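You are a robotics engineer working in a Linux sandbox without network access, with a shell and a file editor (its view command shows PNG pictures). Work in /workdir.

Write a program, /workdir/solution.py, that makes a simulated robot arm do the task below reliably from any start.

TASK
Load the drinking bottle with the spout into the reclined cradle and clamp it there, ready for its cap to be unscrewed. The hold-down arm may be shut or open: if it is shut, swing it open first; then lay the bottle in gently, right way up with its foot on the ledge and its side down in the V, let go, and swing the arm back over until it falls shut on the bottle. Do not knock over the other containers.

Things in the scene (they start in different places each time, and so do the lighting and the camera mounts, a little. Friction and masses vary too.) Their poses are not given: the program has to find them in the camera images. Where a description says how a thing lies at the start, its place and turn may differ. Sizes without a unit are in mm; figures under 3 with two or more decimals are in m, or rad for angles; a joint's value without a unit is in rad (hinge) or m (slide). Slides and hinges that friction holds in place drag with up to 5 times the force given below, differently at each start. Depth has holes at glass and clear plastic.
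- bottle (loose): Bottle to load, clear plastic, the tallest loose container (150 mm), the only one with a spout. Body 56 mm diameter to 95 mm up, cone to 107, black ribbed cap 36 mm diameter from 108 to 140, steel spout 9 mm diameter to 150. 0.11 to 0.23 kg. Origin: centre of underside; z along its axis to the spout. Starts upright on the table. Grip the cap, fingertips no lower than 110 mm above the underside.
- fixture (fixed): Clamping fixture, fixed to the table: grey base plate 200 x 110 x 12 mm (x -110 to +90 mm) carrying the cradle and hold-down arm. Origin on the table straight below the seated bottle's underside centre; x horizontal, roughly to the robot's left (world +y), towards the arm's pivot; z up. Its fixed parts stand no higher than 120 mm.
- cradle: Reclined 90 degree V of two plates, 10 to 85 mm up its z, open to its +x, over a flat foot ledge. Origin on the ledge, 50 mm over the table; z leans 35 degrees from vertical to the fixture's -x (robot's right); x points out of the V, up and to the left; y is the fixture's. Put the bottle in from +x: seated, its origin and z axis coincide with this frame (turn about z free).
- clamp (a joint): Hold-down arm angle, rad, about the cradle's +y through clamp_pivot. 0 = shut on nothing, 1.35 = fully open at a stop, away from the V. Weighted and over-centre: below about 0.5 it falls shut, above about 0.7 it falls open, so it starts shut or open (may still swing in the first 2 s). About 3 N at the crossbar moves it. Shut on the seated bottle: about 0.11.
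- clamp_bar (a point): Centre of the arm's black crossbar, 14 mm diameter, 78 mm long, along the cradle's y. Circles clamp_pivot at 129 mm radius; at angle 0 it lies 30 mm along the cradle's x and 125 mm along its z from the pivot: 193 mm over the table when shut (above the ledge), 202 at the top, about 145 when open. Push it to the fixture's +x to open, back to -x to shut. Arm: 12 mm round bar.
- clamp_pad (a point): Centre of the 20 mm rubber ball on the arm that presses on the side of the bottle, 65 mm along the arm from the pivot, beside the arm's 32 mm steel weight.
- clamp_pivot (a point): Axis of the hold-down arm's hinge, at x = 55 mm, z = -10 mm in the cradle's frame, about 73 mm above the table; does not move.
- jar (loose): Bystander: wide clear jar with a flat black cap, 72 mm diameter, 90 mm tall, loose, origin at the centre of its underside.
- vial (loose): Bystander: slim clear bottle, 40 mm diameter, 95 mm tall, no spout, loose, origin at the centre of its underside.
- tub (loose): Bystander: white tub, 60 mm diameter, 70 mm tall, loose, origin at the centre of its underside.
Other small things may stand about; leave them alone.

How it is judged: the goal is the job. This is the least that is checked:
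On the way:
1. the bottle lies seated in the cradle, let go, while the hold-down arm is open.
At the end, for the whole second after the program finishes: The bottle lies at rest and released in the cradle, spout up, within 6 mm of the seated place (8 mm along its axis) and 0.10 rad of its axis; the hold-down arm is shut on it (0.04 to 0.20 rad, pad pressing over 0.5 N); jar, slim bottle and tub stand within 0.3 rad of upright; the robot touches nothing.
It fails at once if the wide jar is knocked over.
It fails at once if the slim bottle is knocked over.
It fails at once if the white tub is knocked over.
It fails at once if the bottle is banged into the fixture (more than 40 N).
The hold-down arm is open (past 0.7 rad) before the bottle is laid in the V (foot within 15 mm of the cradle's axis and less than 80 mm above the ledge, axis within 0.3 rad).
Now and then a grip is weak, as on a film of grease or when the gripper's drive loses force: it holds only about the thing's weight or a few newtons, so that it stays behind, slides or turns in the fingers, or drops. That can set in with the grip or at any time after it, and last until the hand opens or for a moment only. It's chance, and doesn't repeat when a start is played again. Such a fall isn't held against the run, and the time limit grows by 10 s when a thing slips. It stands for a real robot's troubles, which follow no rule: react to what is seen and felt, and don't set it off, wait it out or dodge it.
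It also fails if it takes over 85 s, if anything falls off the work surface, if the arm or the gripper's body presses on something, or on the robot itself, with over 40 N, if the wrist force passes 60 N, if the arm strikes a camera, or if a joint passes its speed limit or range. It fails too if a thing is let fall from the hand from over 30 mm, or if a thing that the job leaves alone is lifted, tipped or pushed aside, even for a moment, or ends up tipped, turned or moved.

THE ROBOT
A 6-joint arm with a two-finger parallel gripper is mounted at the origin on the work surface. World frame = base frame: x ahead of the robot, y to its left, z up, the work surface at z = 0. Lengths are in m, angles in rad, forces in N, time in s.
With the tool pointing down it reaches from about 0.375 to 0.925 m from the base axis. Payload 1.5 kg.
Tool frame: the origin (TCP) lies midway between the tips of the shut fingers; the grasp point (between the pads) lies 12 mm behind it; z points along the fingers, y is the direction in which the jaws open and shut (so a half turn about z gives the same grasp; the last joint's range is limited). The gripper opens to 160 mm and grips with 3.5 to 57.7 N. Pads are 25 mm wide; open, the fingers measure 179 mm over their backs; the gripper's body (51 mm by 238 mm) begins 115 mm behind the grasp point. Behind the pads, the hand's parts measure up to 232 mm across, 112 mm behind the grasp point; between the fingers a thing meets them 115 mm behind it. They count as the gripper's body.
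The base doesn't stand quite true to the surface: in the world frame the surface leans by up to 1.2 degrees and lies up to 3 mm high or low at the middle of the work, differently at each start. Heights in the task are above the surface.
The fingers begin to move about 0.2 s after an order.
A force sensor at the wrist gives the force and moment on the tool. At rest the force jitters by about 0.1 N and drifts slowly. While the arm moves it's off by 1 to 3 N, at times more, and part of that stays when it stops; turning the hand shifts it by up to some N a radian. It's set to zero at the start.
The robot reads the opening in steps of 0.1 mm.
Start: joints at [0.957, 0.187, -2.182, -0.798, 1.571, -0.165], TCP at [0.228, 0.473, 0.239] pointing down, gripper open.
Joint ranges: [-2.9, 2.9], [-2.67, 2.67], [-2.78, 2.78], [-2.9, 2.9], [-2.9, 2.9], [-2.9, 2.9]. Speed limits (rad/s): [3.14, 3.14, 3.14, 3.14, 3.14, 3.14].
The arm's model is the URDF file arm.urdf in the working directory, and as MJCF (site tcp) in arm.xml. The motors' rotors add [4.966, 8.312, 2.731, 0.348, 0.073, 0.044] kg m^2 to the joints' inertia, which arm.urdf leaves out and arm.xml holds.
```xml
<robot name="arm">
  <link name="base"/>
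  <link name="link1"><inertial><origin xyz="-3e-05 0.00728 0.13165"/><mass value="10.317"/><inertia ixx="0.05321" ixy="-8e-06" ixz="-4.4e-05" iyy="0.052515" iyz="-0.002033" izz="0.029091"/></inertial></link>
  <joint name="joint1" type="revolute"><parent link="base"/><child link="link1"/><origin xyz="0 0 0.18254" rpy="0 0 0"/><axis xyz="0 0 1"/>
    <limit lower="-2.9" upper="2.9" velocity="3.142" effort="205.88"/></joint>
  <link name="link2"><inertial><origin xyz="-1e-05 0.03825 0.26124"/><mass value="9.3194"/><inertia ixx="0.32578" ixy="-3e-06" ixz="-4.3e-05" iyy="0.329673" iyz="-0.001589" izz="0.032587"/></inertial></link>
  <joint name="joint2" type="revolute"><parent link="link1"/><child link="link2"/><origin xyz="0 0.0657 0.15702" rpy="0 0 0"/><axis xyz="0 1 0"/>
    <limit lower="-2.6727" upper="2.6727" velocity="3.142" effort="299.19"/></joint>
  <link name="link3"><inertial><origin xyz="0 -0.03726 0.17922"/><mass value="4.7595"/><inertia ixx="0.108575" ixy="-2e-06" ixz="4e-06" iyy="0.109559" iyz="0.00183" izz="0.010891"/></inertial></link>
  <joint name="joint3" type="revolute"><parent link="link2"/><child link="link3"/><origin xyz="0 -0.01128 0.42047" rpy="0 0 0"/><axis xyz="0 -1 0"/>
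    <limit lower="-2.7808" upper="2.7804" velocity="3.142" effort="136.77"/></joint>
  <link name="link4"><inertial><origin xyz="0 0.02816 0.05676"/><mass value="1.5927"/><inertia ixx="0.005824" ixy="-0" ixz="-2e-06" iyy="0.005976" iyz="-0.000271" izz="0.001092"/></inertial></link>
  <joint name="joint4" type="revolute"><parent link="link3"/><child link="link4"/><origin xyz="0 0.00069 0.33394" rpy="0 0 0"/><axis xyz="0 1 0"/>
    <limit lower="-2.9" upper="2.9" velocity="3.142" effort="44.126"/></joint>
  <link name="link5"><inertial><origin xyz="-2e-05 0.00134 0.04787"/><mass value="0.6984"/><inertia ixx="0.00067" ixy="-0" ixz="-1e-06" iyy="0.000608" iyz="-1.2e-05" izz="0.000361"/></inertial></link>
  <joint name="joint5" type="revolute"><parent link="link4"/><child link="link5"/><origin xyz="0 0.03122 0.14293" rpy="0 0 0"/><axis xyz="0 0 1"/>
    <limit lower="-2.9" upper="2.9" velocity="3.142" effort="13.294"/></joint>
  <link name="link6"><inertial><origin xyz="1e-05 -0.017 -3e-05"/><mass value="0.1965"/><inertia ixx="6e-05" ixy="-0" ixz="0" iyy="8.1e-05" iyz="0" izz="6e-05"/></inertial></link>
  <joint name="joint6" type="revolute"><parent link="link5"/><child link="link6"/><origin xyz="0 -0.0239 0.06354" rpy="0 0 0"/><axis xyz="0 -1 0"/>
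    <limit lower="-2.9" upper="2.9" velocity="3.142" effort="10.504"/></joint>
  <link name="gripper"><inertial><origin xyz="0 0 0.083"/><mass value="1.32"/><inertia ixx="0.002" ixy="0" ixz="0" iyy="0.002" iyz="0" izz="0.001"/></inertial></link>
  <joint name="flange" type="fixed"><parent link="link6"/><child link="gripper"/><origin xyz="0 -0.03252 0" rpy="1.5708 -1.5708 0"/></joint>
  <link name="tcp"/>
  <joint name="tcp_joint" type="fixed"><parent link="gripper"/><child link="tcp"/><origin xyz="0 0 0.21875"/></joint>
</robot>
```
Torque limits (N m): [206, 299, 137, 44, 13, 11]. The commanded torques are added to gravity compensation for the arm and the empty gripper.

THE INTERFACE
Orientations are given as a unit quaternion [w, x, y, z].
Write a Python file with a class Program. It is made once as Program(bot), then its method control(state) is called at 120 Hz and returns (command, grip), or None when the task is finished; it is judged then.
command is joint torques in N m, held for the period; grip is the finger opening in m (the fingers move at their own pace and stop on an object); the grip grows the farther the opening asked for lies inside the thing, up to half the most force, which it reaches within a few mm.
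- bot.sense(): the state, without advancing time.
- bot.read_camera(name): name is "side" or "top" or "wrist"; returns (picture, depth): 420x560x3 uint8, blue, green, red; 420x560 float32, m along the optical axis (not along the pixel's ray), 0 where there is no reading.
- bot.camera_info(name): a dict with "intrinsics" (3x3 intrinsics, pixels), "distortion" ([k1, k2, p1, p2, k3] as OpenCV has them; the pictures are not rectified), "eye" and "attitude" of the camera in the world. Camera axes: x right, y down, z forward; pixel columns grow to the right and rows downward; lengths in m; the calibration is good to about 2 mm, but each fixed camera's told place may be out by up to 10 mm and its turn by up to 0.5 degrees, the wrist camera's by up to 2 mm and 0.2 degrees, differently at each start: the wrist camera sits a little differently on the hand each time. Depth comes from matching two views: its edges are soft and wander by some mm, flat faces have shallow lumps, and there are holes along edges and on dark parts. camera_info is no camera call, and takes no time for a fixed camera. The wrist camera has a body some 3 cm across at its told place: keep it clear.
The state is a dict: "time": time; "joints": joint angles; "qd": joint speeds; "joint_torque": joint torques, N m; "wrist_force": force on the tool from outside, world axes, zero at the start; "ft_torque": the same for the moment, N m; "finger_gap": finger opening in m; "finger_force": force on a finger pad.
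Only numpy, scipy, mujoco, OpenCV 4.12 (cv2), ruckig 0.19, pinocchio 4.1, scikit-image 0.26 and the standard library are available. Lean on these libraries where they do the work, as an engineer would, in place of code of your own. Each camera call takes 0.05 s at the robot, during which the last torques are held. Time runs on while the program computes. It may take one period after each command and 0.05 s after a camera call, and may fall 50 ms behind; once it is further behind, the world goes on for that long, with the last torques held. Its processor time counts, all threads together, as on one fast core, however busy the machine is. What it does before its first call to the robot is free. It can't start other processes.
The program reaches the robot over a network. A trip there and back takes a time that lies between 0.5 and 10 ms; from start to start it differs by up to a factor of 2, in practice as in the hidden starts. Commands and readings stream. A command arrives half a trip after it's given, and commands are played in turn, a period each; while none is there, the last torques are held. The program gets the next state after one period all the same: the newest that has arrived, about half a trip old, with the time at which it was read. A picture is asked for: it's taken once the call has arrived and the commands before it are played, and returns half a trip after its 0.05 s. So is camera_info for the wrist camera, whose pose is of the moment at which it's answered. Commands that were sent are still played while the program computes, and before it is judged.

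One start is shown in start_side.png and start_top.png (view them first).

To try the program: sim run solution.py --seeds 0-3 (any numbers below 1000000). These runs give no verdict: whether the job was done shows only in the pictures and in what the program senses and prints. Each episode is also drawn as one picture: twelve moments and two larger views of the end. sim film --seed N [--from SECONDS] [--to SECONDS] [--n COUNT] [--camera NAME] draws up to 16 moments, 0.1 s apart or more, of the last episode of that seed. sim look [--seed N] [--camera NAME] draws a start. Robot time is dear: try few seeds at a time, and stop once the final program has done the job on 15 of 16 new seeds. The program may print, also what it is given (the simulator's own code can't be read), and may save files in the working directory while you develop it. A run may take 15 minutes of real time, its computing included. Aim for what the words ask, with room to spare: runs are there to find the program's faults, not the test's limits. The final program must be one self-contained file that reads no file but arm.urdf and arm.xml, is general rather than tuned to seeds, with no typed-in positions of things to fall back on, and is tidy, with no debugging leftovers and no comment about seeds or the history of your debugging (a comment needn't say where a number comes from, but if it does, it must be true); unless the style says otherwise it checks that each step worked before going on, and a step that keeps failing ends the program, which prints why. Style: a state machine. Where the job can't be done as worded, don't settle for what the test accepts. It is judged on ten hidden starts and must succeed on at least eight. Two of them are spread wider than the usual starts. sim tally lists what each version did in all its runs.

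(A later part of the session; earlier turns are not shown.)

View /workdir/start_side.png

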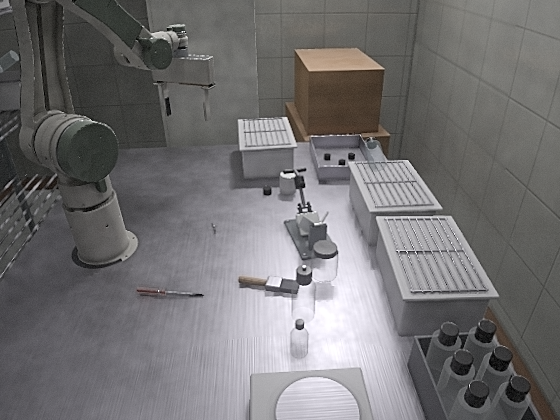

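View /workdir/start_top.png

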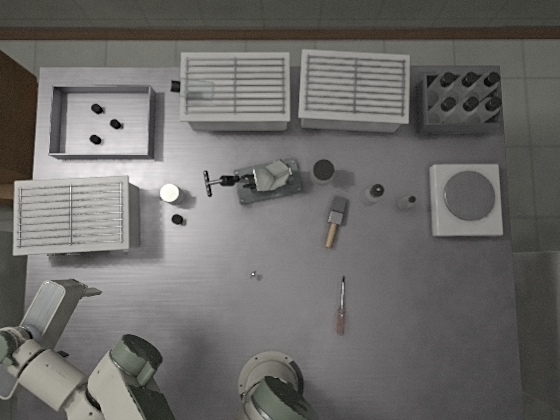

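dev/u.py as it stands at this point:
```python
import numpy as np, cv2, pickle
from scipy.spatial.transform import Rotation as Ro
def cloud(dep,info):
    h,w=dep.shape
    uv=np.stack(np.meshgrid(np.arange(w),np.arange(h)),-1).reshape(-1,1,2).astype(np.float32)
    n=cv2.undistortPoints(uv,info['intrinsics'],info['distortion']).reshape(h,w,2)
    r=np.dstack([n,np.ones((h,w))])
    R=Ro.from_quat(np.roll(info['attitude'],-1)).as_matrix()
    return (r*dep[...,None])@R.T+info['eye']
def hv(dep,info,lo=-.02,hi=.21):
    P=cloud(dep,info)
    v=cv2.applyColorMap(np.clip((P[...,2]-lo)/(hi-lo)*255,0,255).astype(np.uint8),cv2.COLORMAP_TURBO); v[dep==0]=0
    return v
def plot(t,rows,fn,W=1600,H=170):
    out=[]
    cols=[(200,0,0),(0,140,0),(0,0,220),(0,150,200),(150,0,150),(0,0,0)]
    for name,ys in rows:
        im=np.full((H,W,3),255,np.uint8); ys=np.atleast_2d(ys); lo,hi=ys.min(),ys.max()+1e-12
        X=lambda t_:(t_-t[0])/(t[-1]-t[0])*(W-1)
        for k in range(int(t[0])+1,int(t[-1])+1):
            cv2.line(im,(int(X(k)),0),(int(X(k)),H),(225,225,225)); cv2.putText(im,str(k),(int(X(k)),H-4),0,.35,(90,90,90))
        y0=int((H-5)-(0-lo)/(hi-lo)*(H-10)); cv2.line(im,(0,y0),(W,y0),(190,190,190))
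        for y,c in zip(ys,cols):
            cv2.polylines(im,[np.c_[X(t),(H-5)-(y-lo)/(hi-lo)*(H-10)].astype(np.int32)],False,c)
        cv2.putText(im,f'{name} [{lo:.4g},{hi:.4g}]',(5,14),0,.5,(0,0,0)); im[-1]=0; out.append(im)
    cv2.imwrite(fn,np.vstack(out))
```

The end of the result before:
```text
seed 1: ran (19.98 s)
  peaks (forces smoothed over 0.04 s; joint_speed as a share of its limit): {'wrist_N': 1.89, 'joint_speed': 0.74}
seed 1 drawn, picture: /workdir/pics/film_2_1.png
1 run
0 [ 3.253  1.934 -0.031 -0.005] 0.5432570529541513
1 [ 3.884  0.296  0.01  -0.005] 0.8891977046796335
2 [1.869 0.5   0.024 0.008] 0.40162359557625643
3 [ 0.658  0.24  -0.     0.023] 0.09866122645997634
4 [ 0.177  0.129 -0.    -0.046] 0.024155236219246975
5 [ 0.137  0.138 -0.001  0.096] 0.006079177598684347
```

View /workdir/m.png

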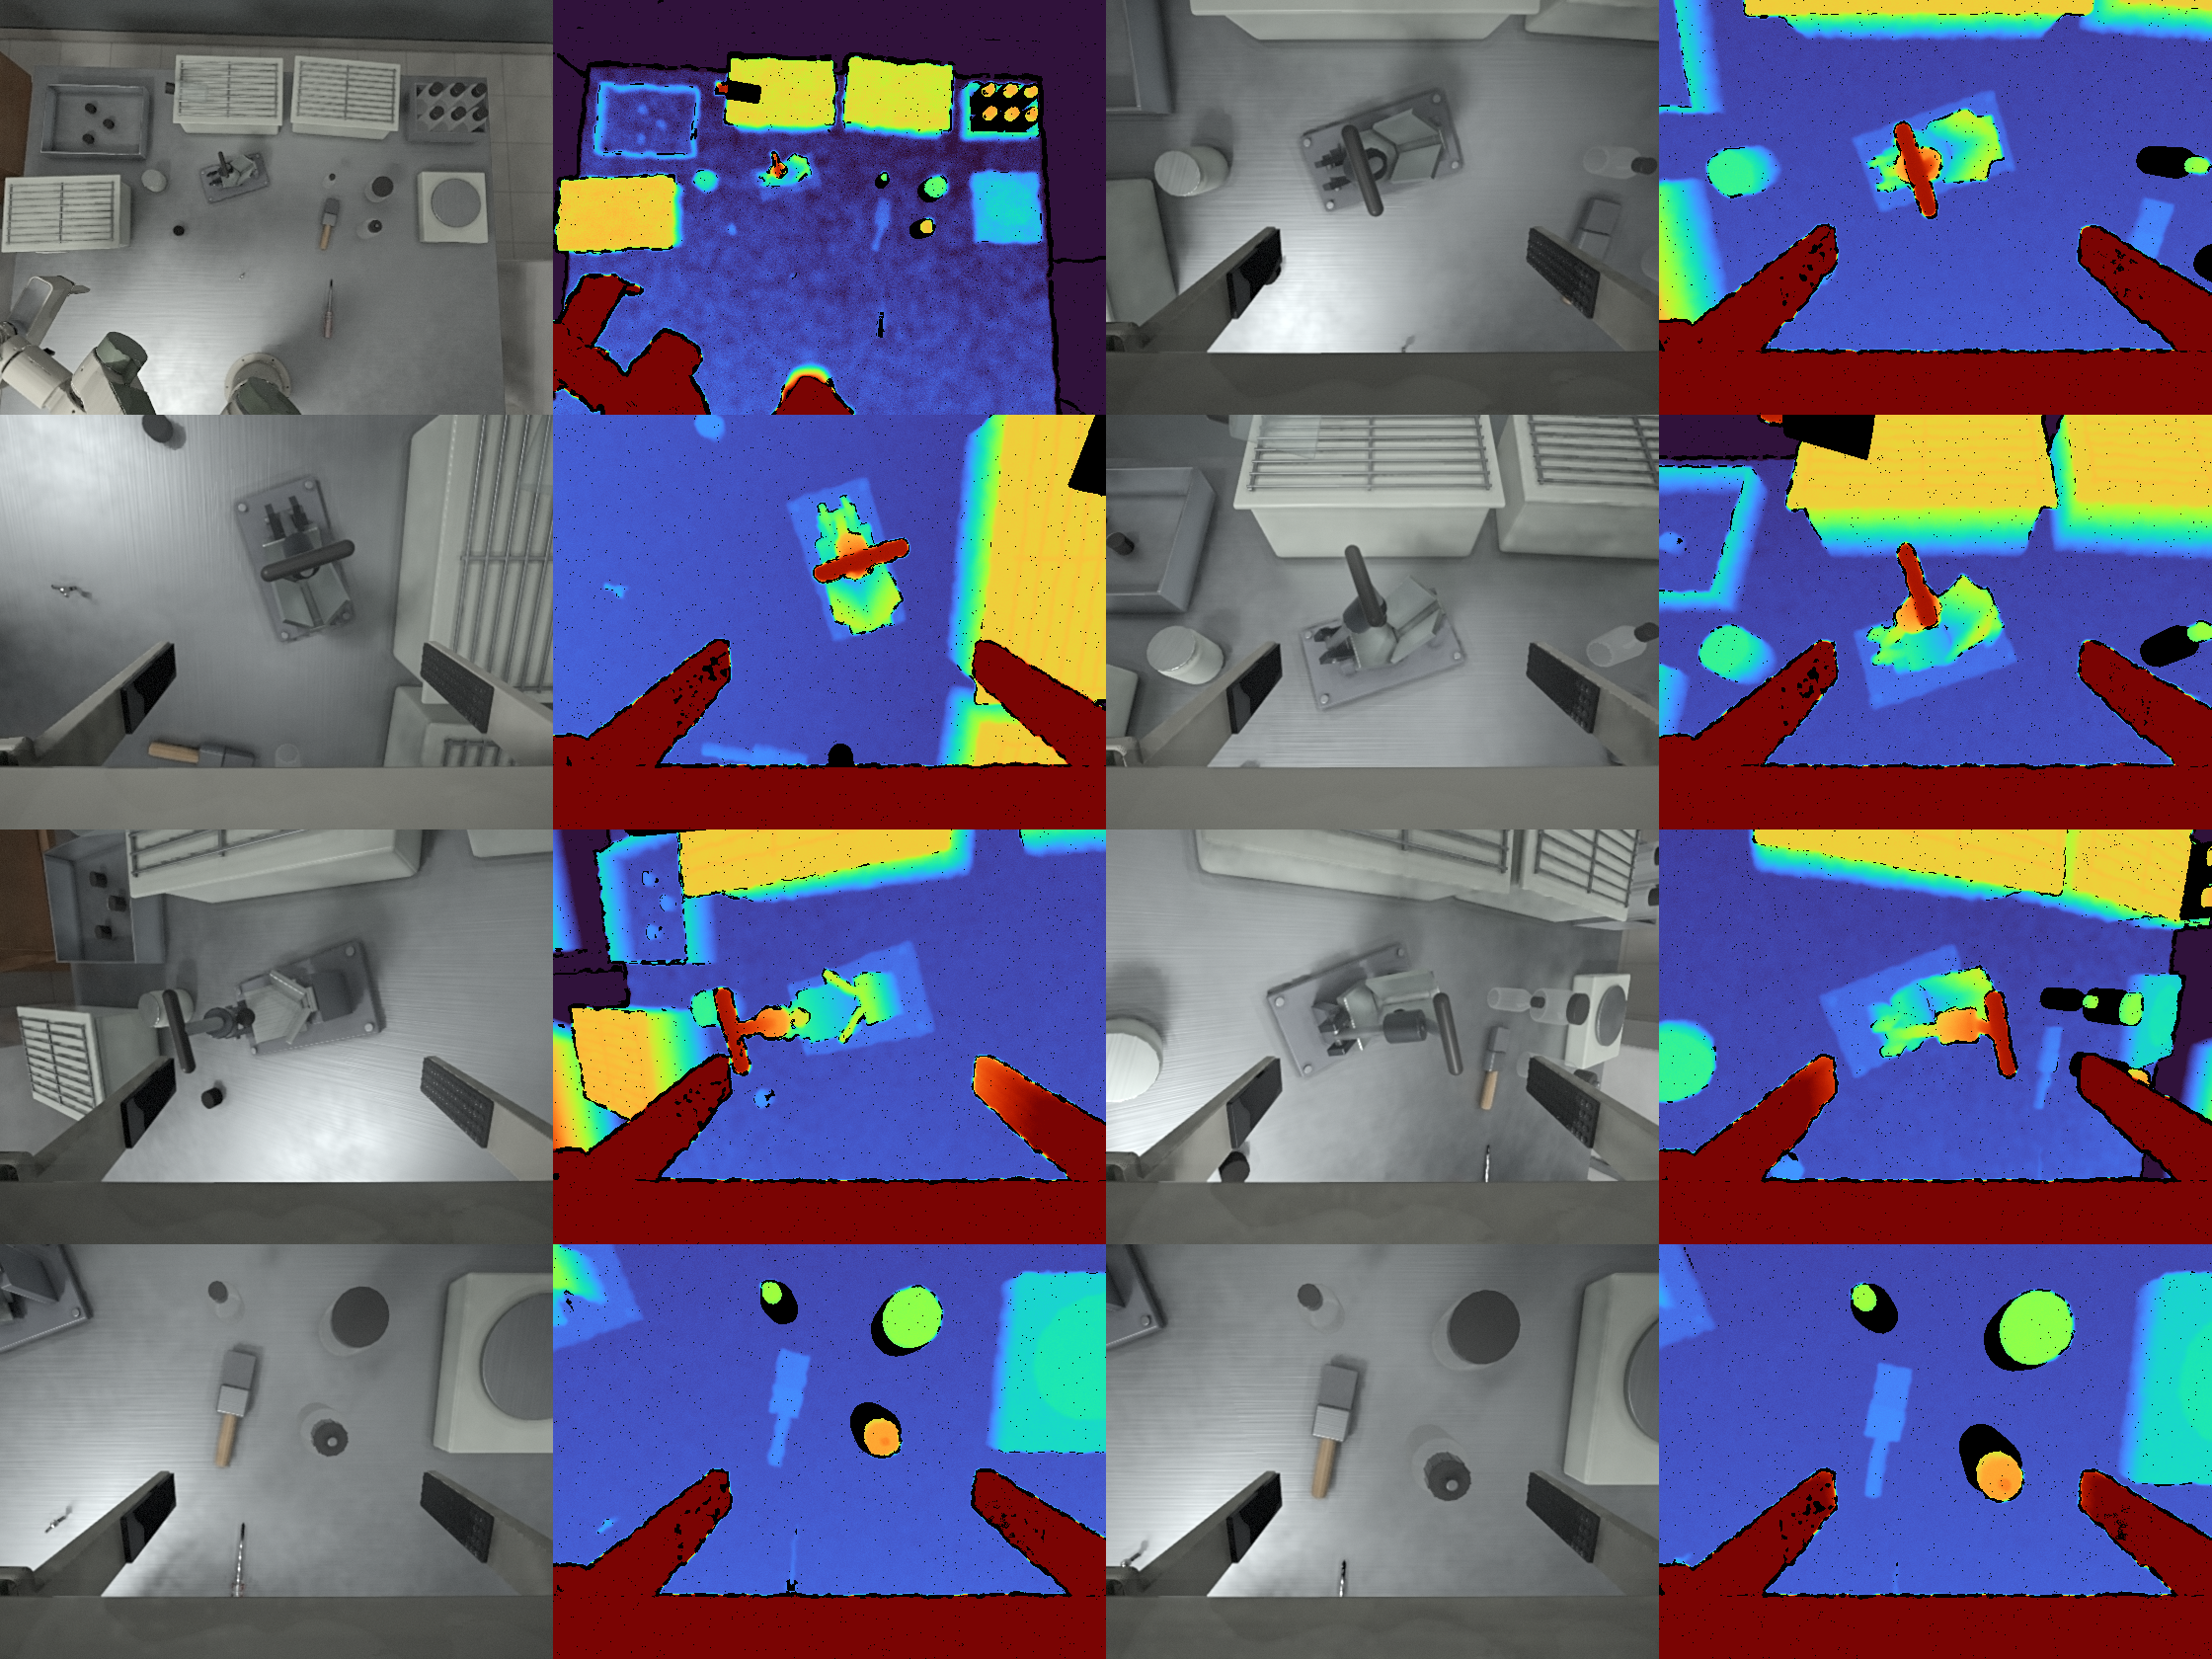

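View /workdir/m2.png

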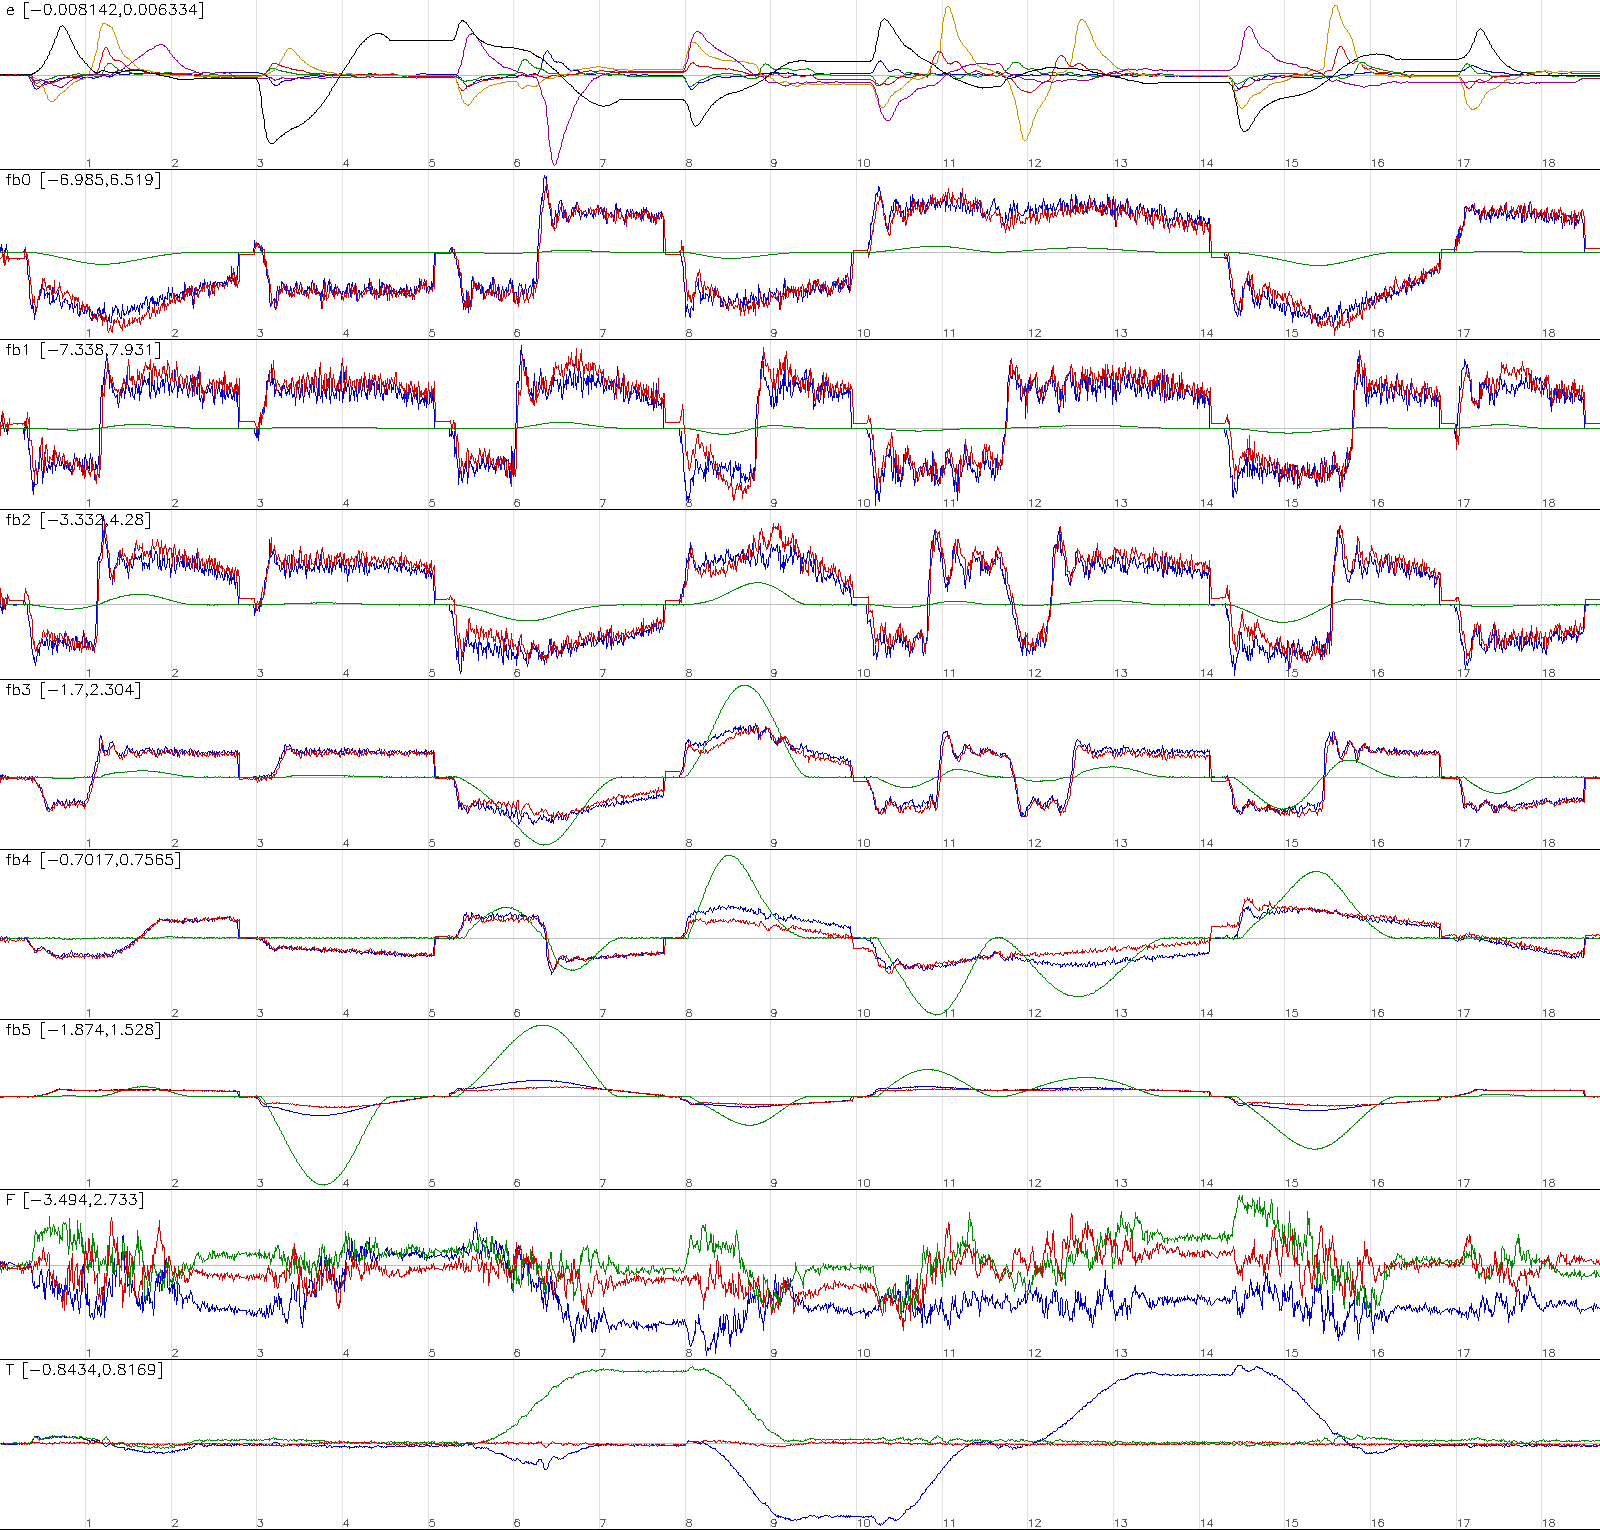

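```bash
cd /workdir; cat > dev/a1.py <<'E'
import sys; sys.path.insert(0,'dev')
from u import *
S,L=pickle.load(open('dev/p1.pkl','rb'))
C=[]
for s in S:
    P=cloud(s[1][1],s[2])[s[1][1]>0]
    Q=P[(abs(P[:,2])<.025)&(np.hypot(P[:,0]-.55,P[:,1])<.45)]
    k=np.ones(len(Q),bool)
    for th in (.008,.005,.003,.003,.002):
        A=np.c_[Q[:,:2],np.ones(len(Q))]; c=np.linalg.lstsq(A[k],Q[k,2],rcond=None)[0]; k=abs(A@c-Q[:,2])<th
    h=P[:,2]-np.c_[P[:,:2],np.ones(len(P))]@c
    near=np.hypot(P[:,0]-.64,P[:,1]-.11)<.125
    B=P[near&(h>.185)&(h<.205)&(np.hypot(P[:,0]-.64,P[:,1]-.11)<.07)]
    r=cv2.minAreaRect((P[near&(h>.008)&(h<.015),:2]*1000).astype(np.float32))
    w,V=np.linalg.eigh(np.cov(B[:,:2].T))
    print(c.round(4),(c@[.63,.1,1]).round(4),np.round(r[0],1),np.round(r[1],1),round(r[2],1),'bar',B.mean(0).round(4),np.degrees(np.arctan(V[1,1]/V[0,1])))
    C.append((P,c,r))
P,c,r=C[1]
a=np.radians(r[2]%90+90); z=np.r_[-c[:2],1];z/=np.linalg.norm(z);x=np.array([np.cos(a),np.sin(a),0]);x-=z*(x@z);R=np.c_[x,np.cross(z,x),z]
o=np.r_[np.array(r[0])/1000,0];o[2]=c@[o[0],o[1],1];o+=x*.01
print(o,a)
Rc=Ro.from_rotvec([0,-np.radians(35),0]).as_matrix()
ims=[np.full((900,900,3),255,np.uint8) for i in range(4)]
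for im in ims:
    for k in range(0,900,30):
        cl=(150,)*3 if k%150==0 else (230,)*3
        im[k]=cl; im[:,k]=cl
cols=[(200,0,0),(0,140,0),(0,0,220),(0,150,200),(150,0,150),(0,0,0)]
def dr(im,a,b,cl,oy):
    u=(450+a*3000).astype(int);v=(oy-b*3000).astype(int);k=(u>=0)&(u<900)&(v>=0)&(v<900);im[v[k],u[k]]=cl
for (P,_,_),cl in zip(C[1:6],cols):
    F=(P-o)@R; F=F[(abs(F[:,1])<.07)&(abs(F[:,0])<.14)&(F[:,2]<.21)]
    dr(ims[0],F[:,0],F[:,2],cl,750); k=(F[:,2]>.006)&((F[:,2]<.014)|(F[:,2]>.185)); dr(ims[1],F[k,0],F[k,1],cl,450)
    K=(F-[0,0,.05])@Rc; k=(K[:,2]>.02)&(K[:,2]<.075); dr(ims[2],K[k,1],K[k,0],cl,450)
    k=abs(K[:,1])<.02; dr(ims[3],K[k,0],K[k,2],cl,600)
cv2.imwrite('m.png',np.vstack([np.hstack(ims[:2]),np.hstack(ims[2:])]))
cv2.imwrite('m2.png',np.vstack([np.hstack([cv2.resize(S[i][1][0][60:310,150:400],None,fx=3.2,fy=3.2,interpolation=cv2.INTER_CUBIC) for i in p]) for p in ((2,3),(4,5))]))
E
python3 dev/a1.py
```

View /workdir/m.png

View /workdir/m2.png

```text
[-0.0169  0.0059  0.0006] -0.0094 [634.1 109.4] [186.9 232.9] 35.8 bar [0.6184 0.1068 0.182 ] 7.6547207792586525
[-0.0175 -0.0002  0.0093] -0.0018 [620.   83.5] [143.2 198.4] 18.1 bar [0.6364 0.1007 0.1955] 18.050514237677717
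[-0.0177 -0.0018  0.0095] -0.0018 [649.6  89.7] [140.3 203.8] 17.8 bar [0.6342 0.1001 0.1957] 18.07901433588176
[-0.0169 -0.0013  0.0086] -0.0022 [665.9 118.2] [189.8 246.3] 18.7 bar [0.6293 0.0995 0.1953] 18.06189452206158
[-0.0167 -0.001   0.0094] -0.0012 [632.2 106.1] [117.  238.1] 18.3 bar [0.6367 0.0974 0.1941] 18.33122125489392
[-0.0182  0.0002  0.0089] -0.0026 [628.6 106.2] [142. 235.] 9.2 bar [0.6381 0.1061 0.1934] 17.624901471472814
[-0.0177 -0.0002  0.0096] -0.0015 [645.3  53.6] [112.5 129.8] 15.4 bar [nan nan nan] nan
[-0.0176 -0.0002  0.0096] -0.0015 [642.    7.3] [ 49.1 111.2] 79.1 bar [nan nan nan] nan
[ 0.61685248  0.09298414 -0.00153645] 1.8869686423323533
numpy/lib/_function_base_impl.py:571: RuntimeWarning: Mean of empty slice.
  avg = a.mean(axis, **keepdims_kw)
numpy/_core/_methods.py:136: RuntimeWarning: invalid value encountered in divide
  ret = um.true_divide(
/workdir/dev/a1.py:15: RuntimeWarning: Degrees of freedom <= 0 for slice
  w,V=np.linalg.eigh(np.cov(B[:,:2].T))
numpy/lib/_function_base_impl.py:2914: RuntimeWarning: divide by zero encountered in divide
  c *= np.true_divide(1, fact)
numpy/lib/_function_base_impl.py:2914: RuntimeWarning: invalid value encountered in multiply
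  c *= np.true_divide(1, fact)
/workdir/dev/a1.py:16: RuntimeWarning: Mean of empty slice.
  print(c.round(4),(c@[.63,.1,1]).round(4),np.round(r[0],1),np.round(r[1],1),round(r[2],1),'bar',B.mean(0).round(4),np.degrees(np.arctan(V[1,1]/V[0,1])))
```

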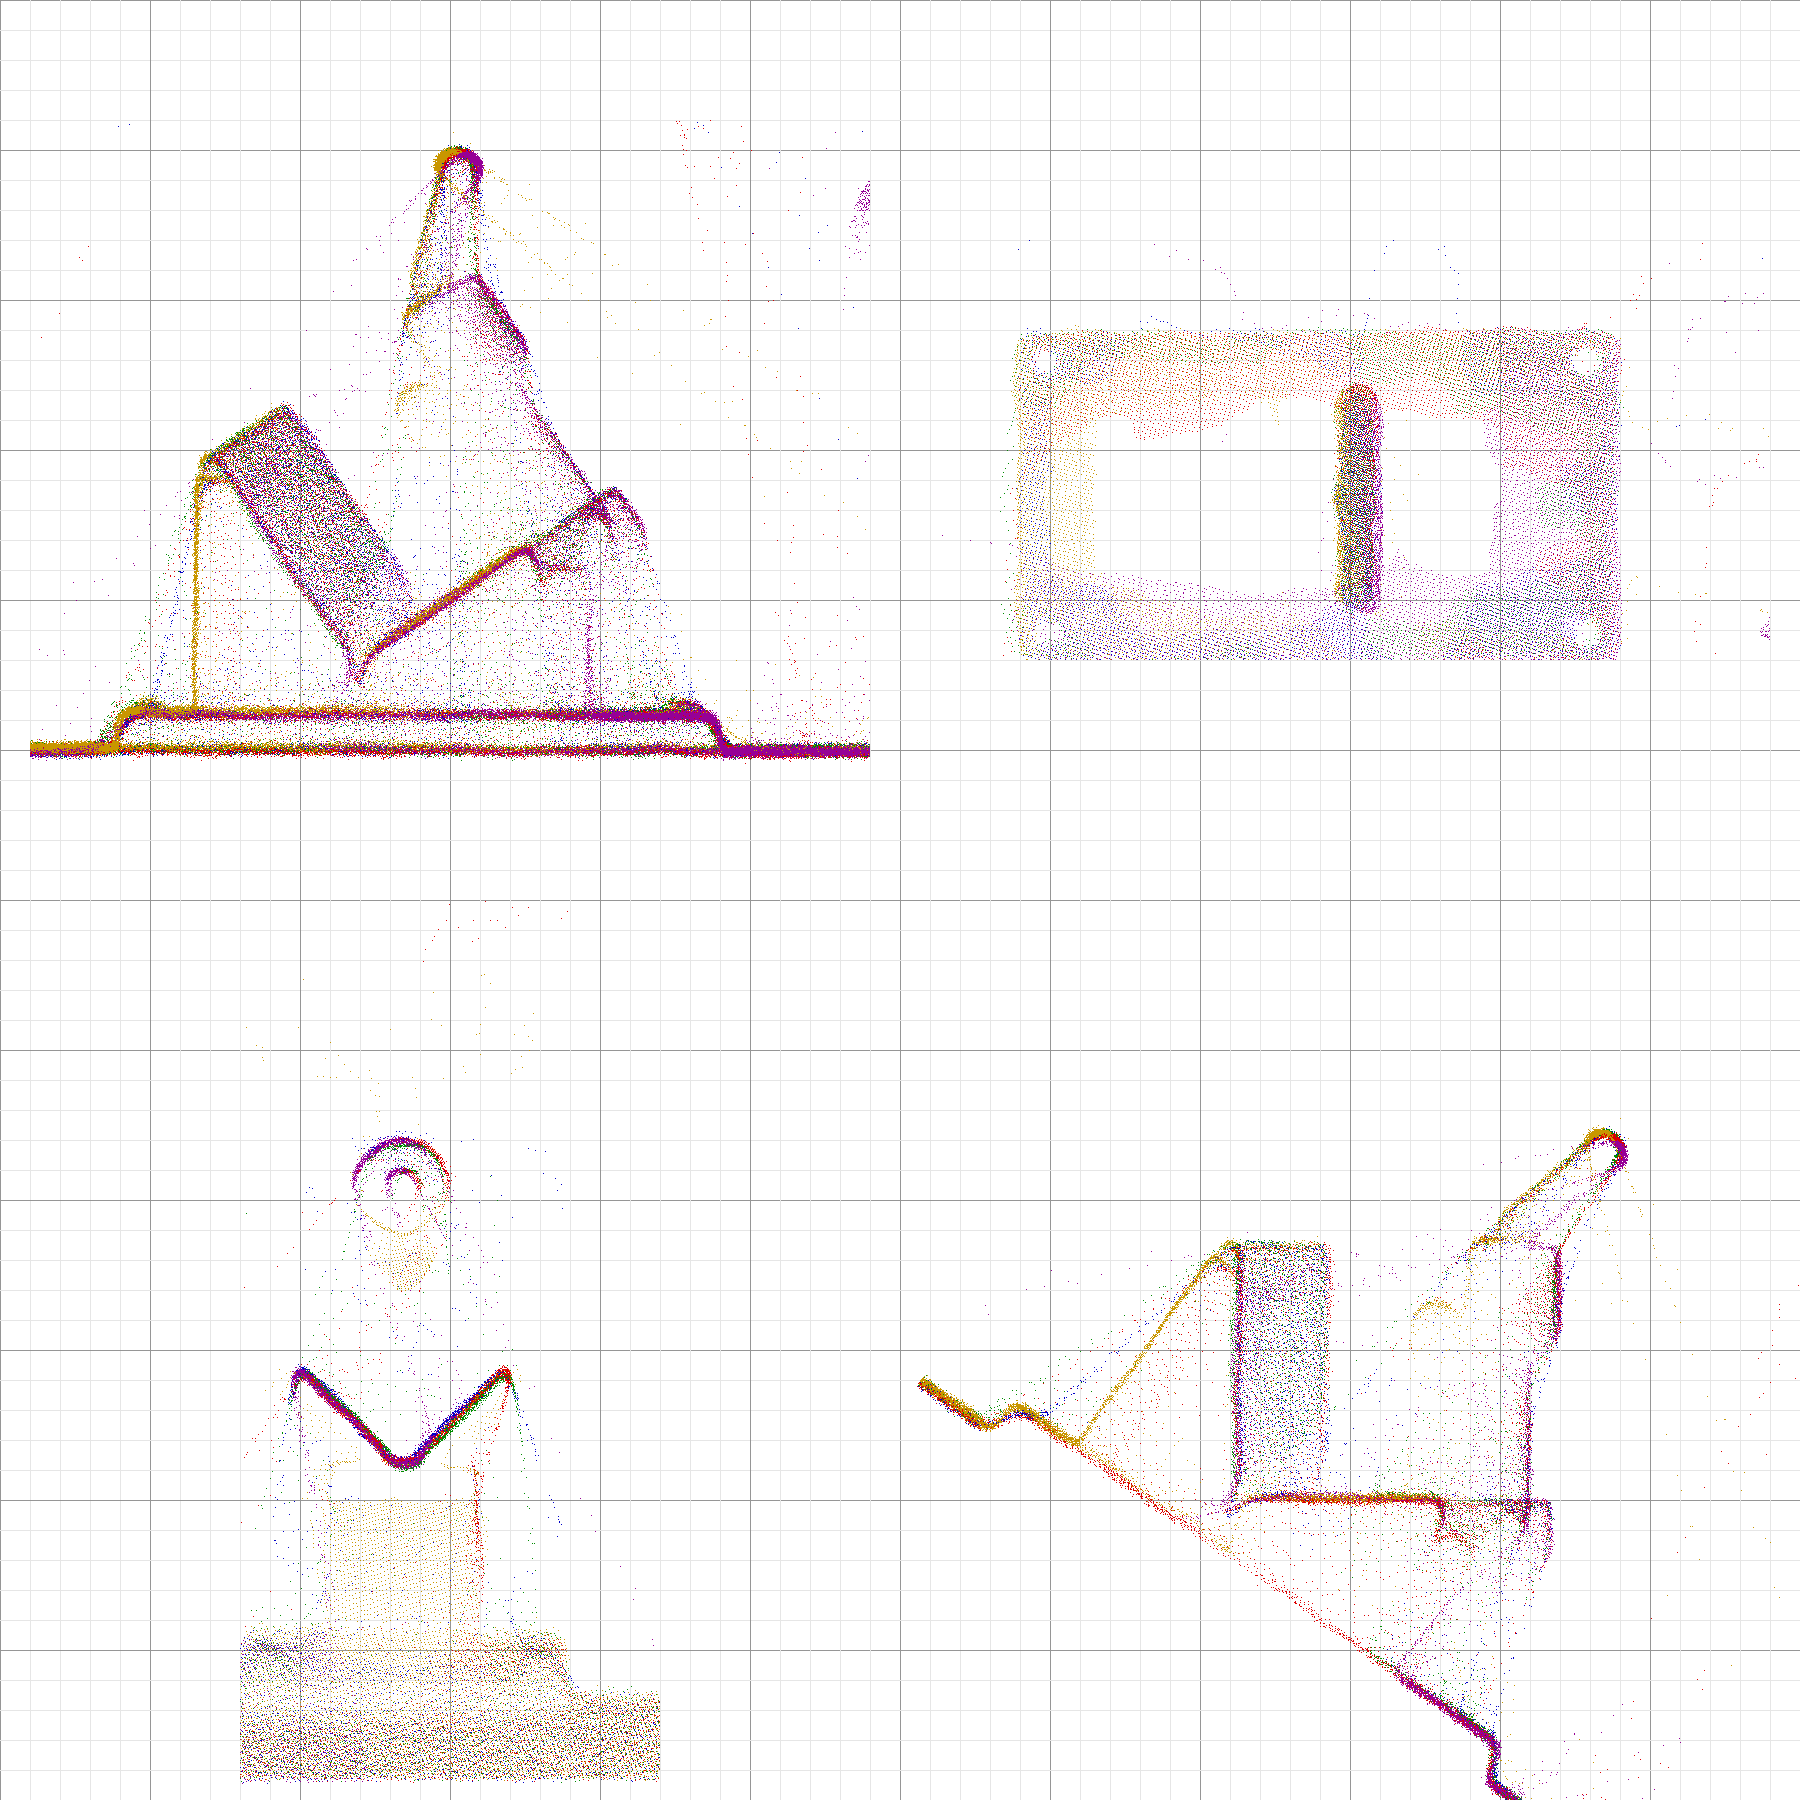

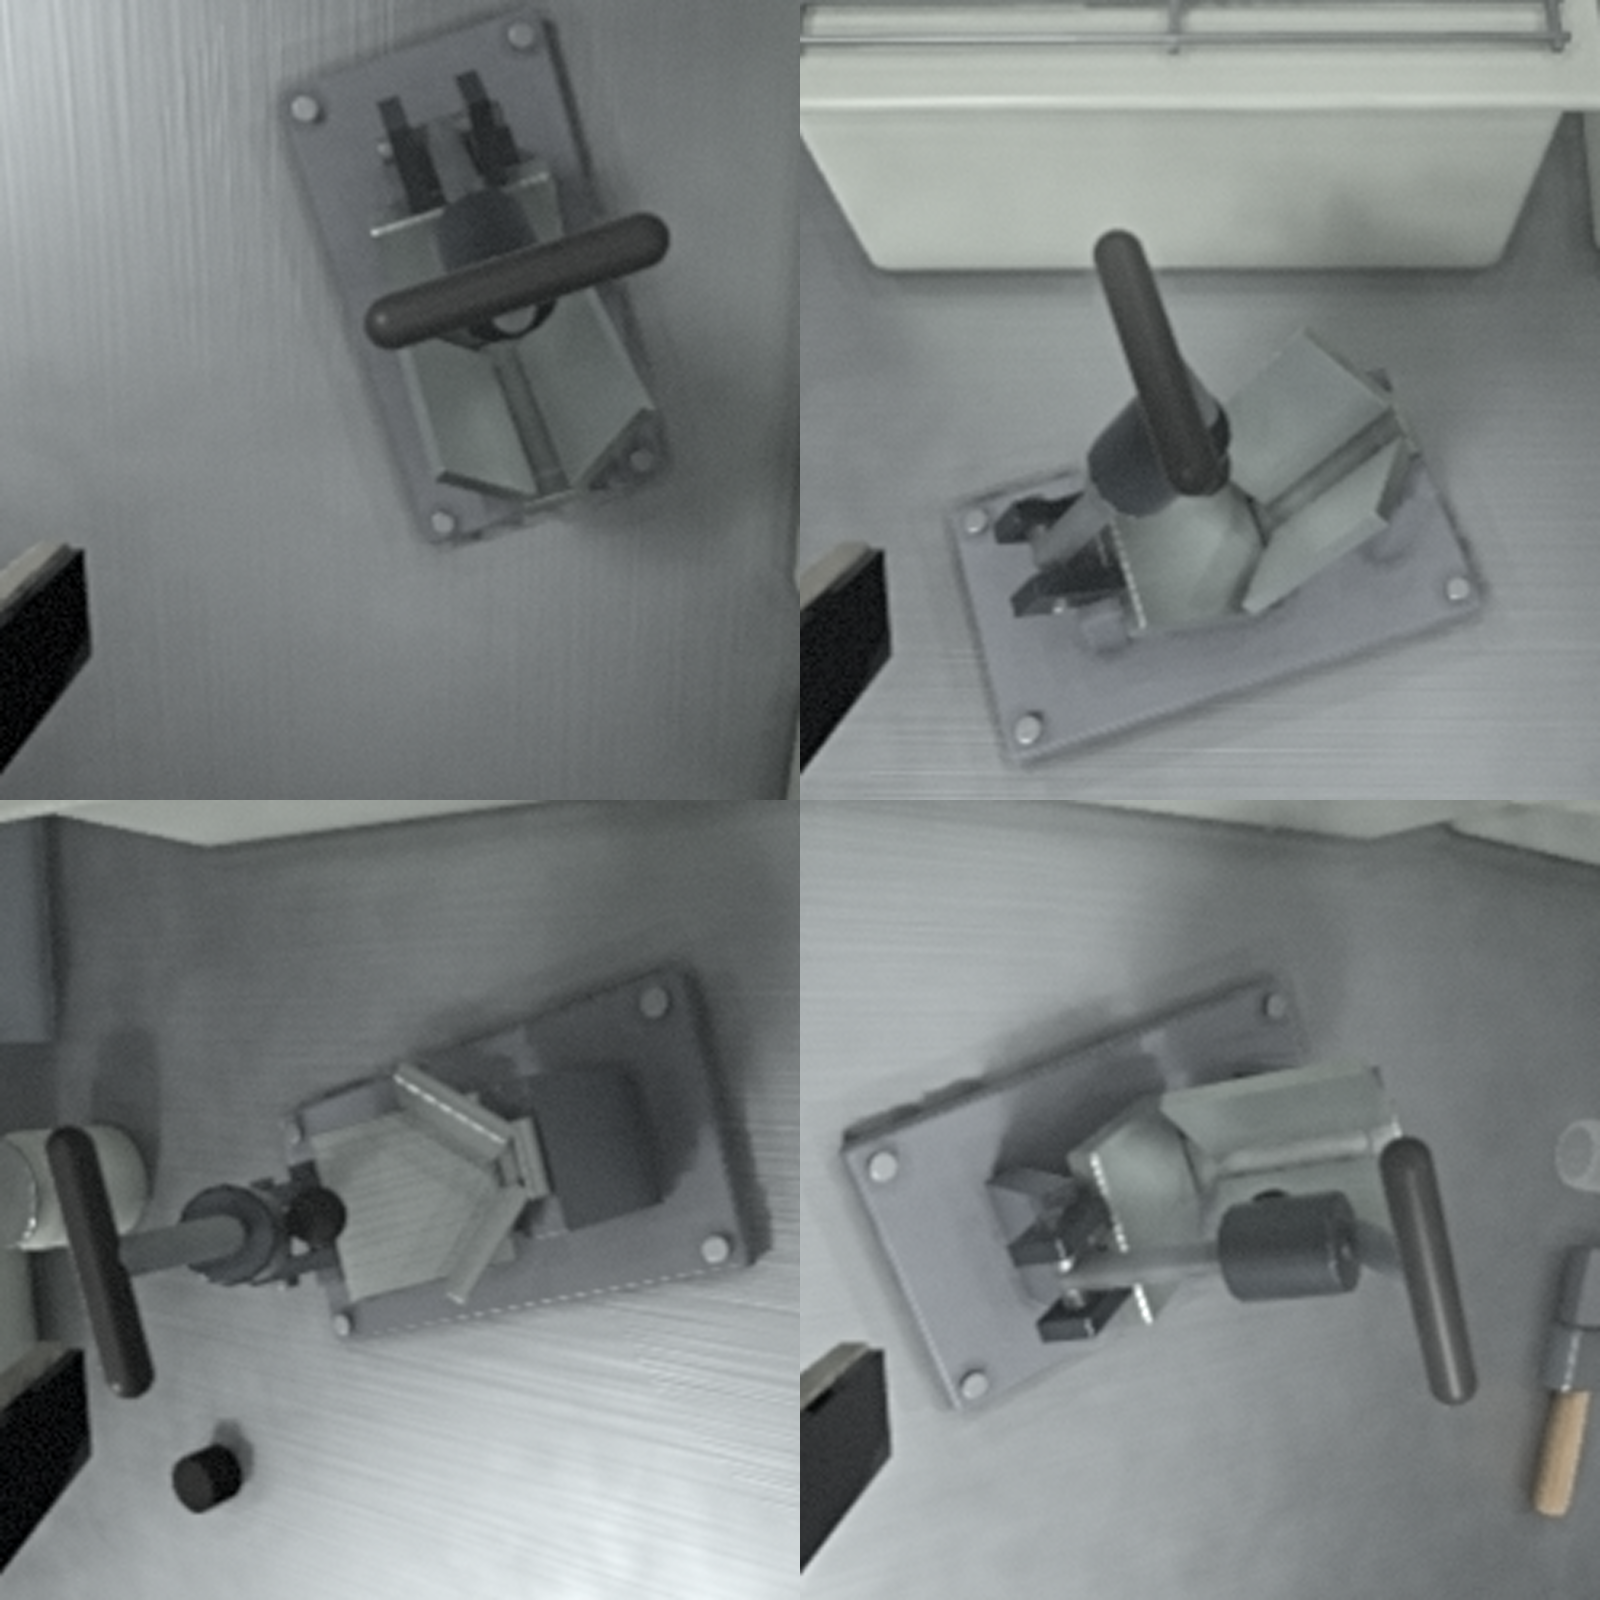

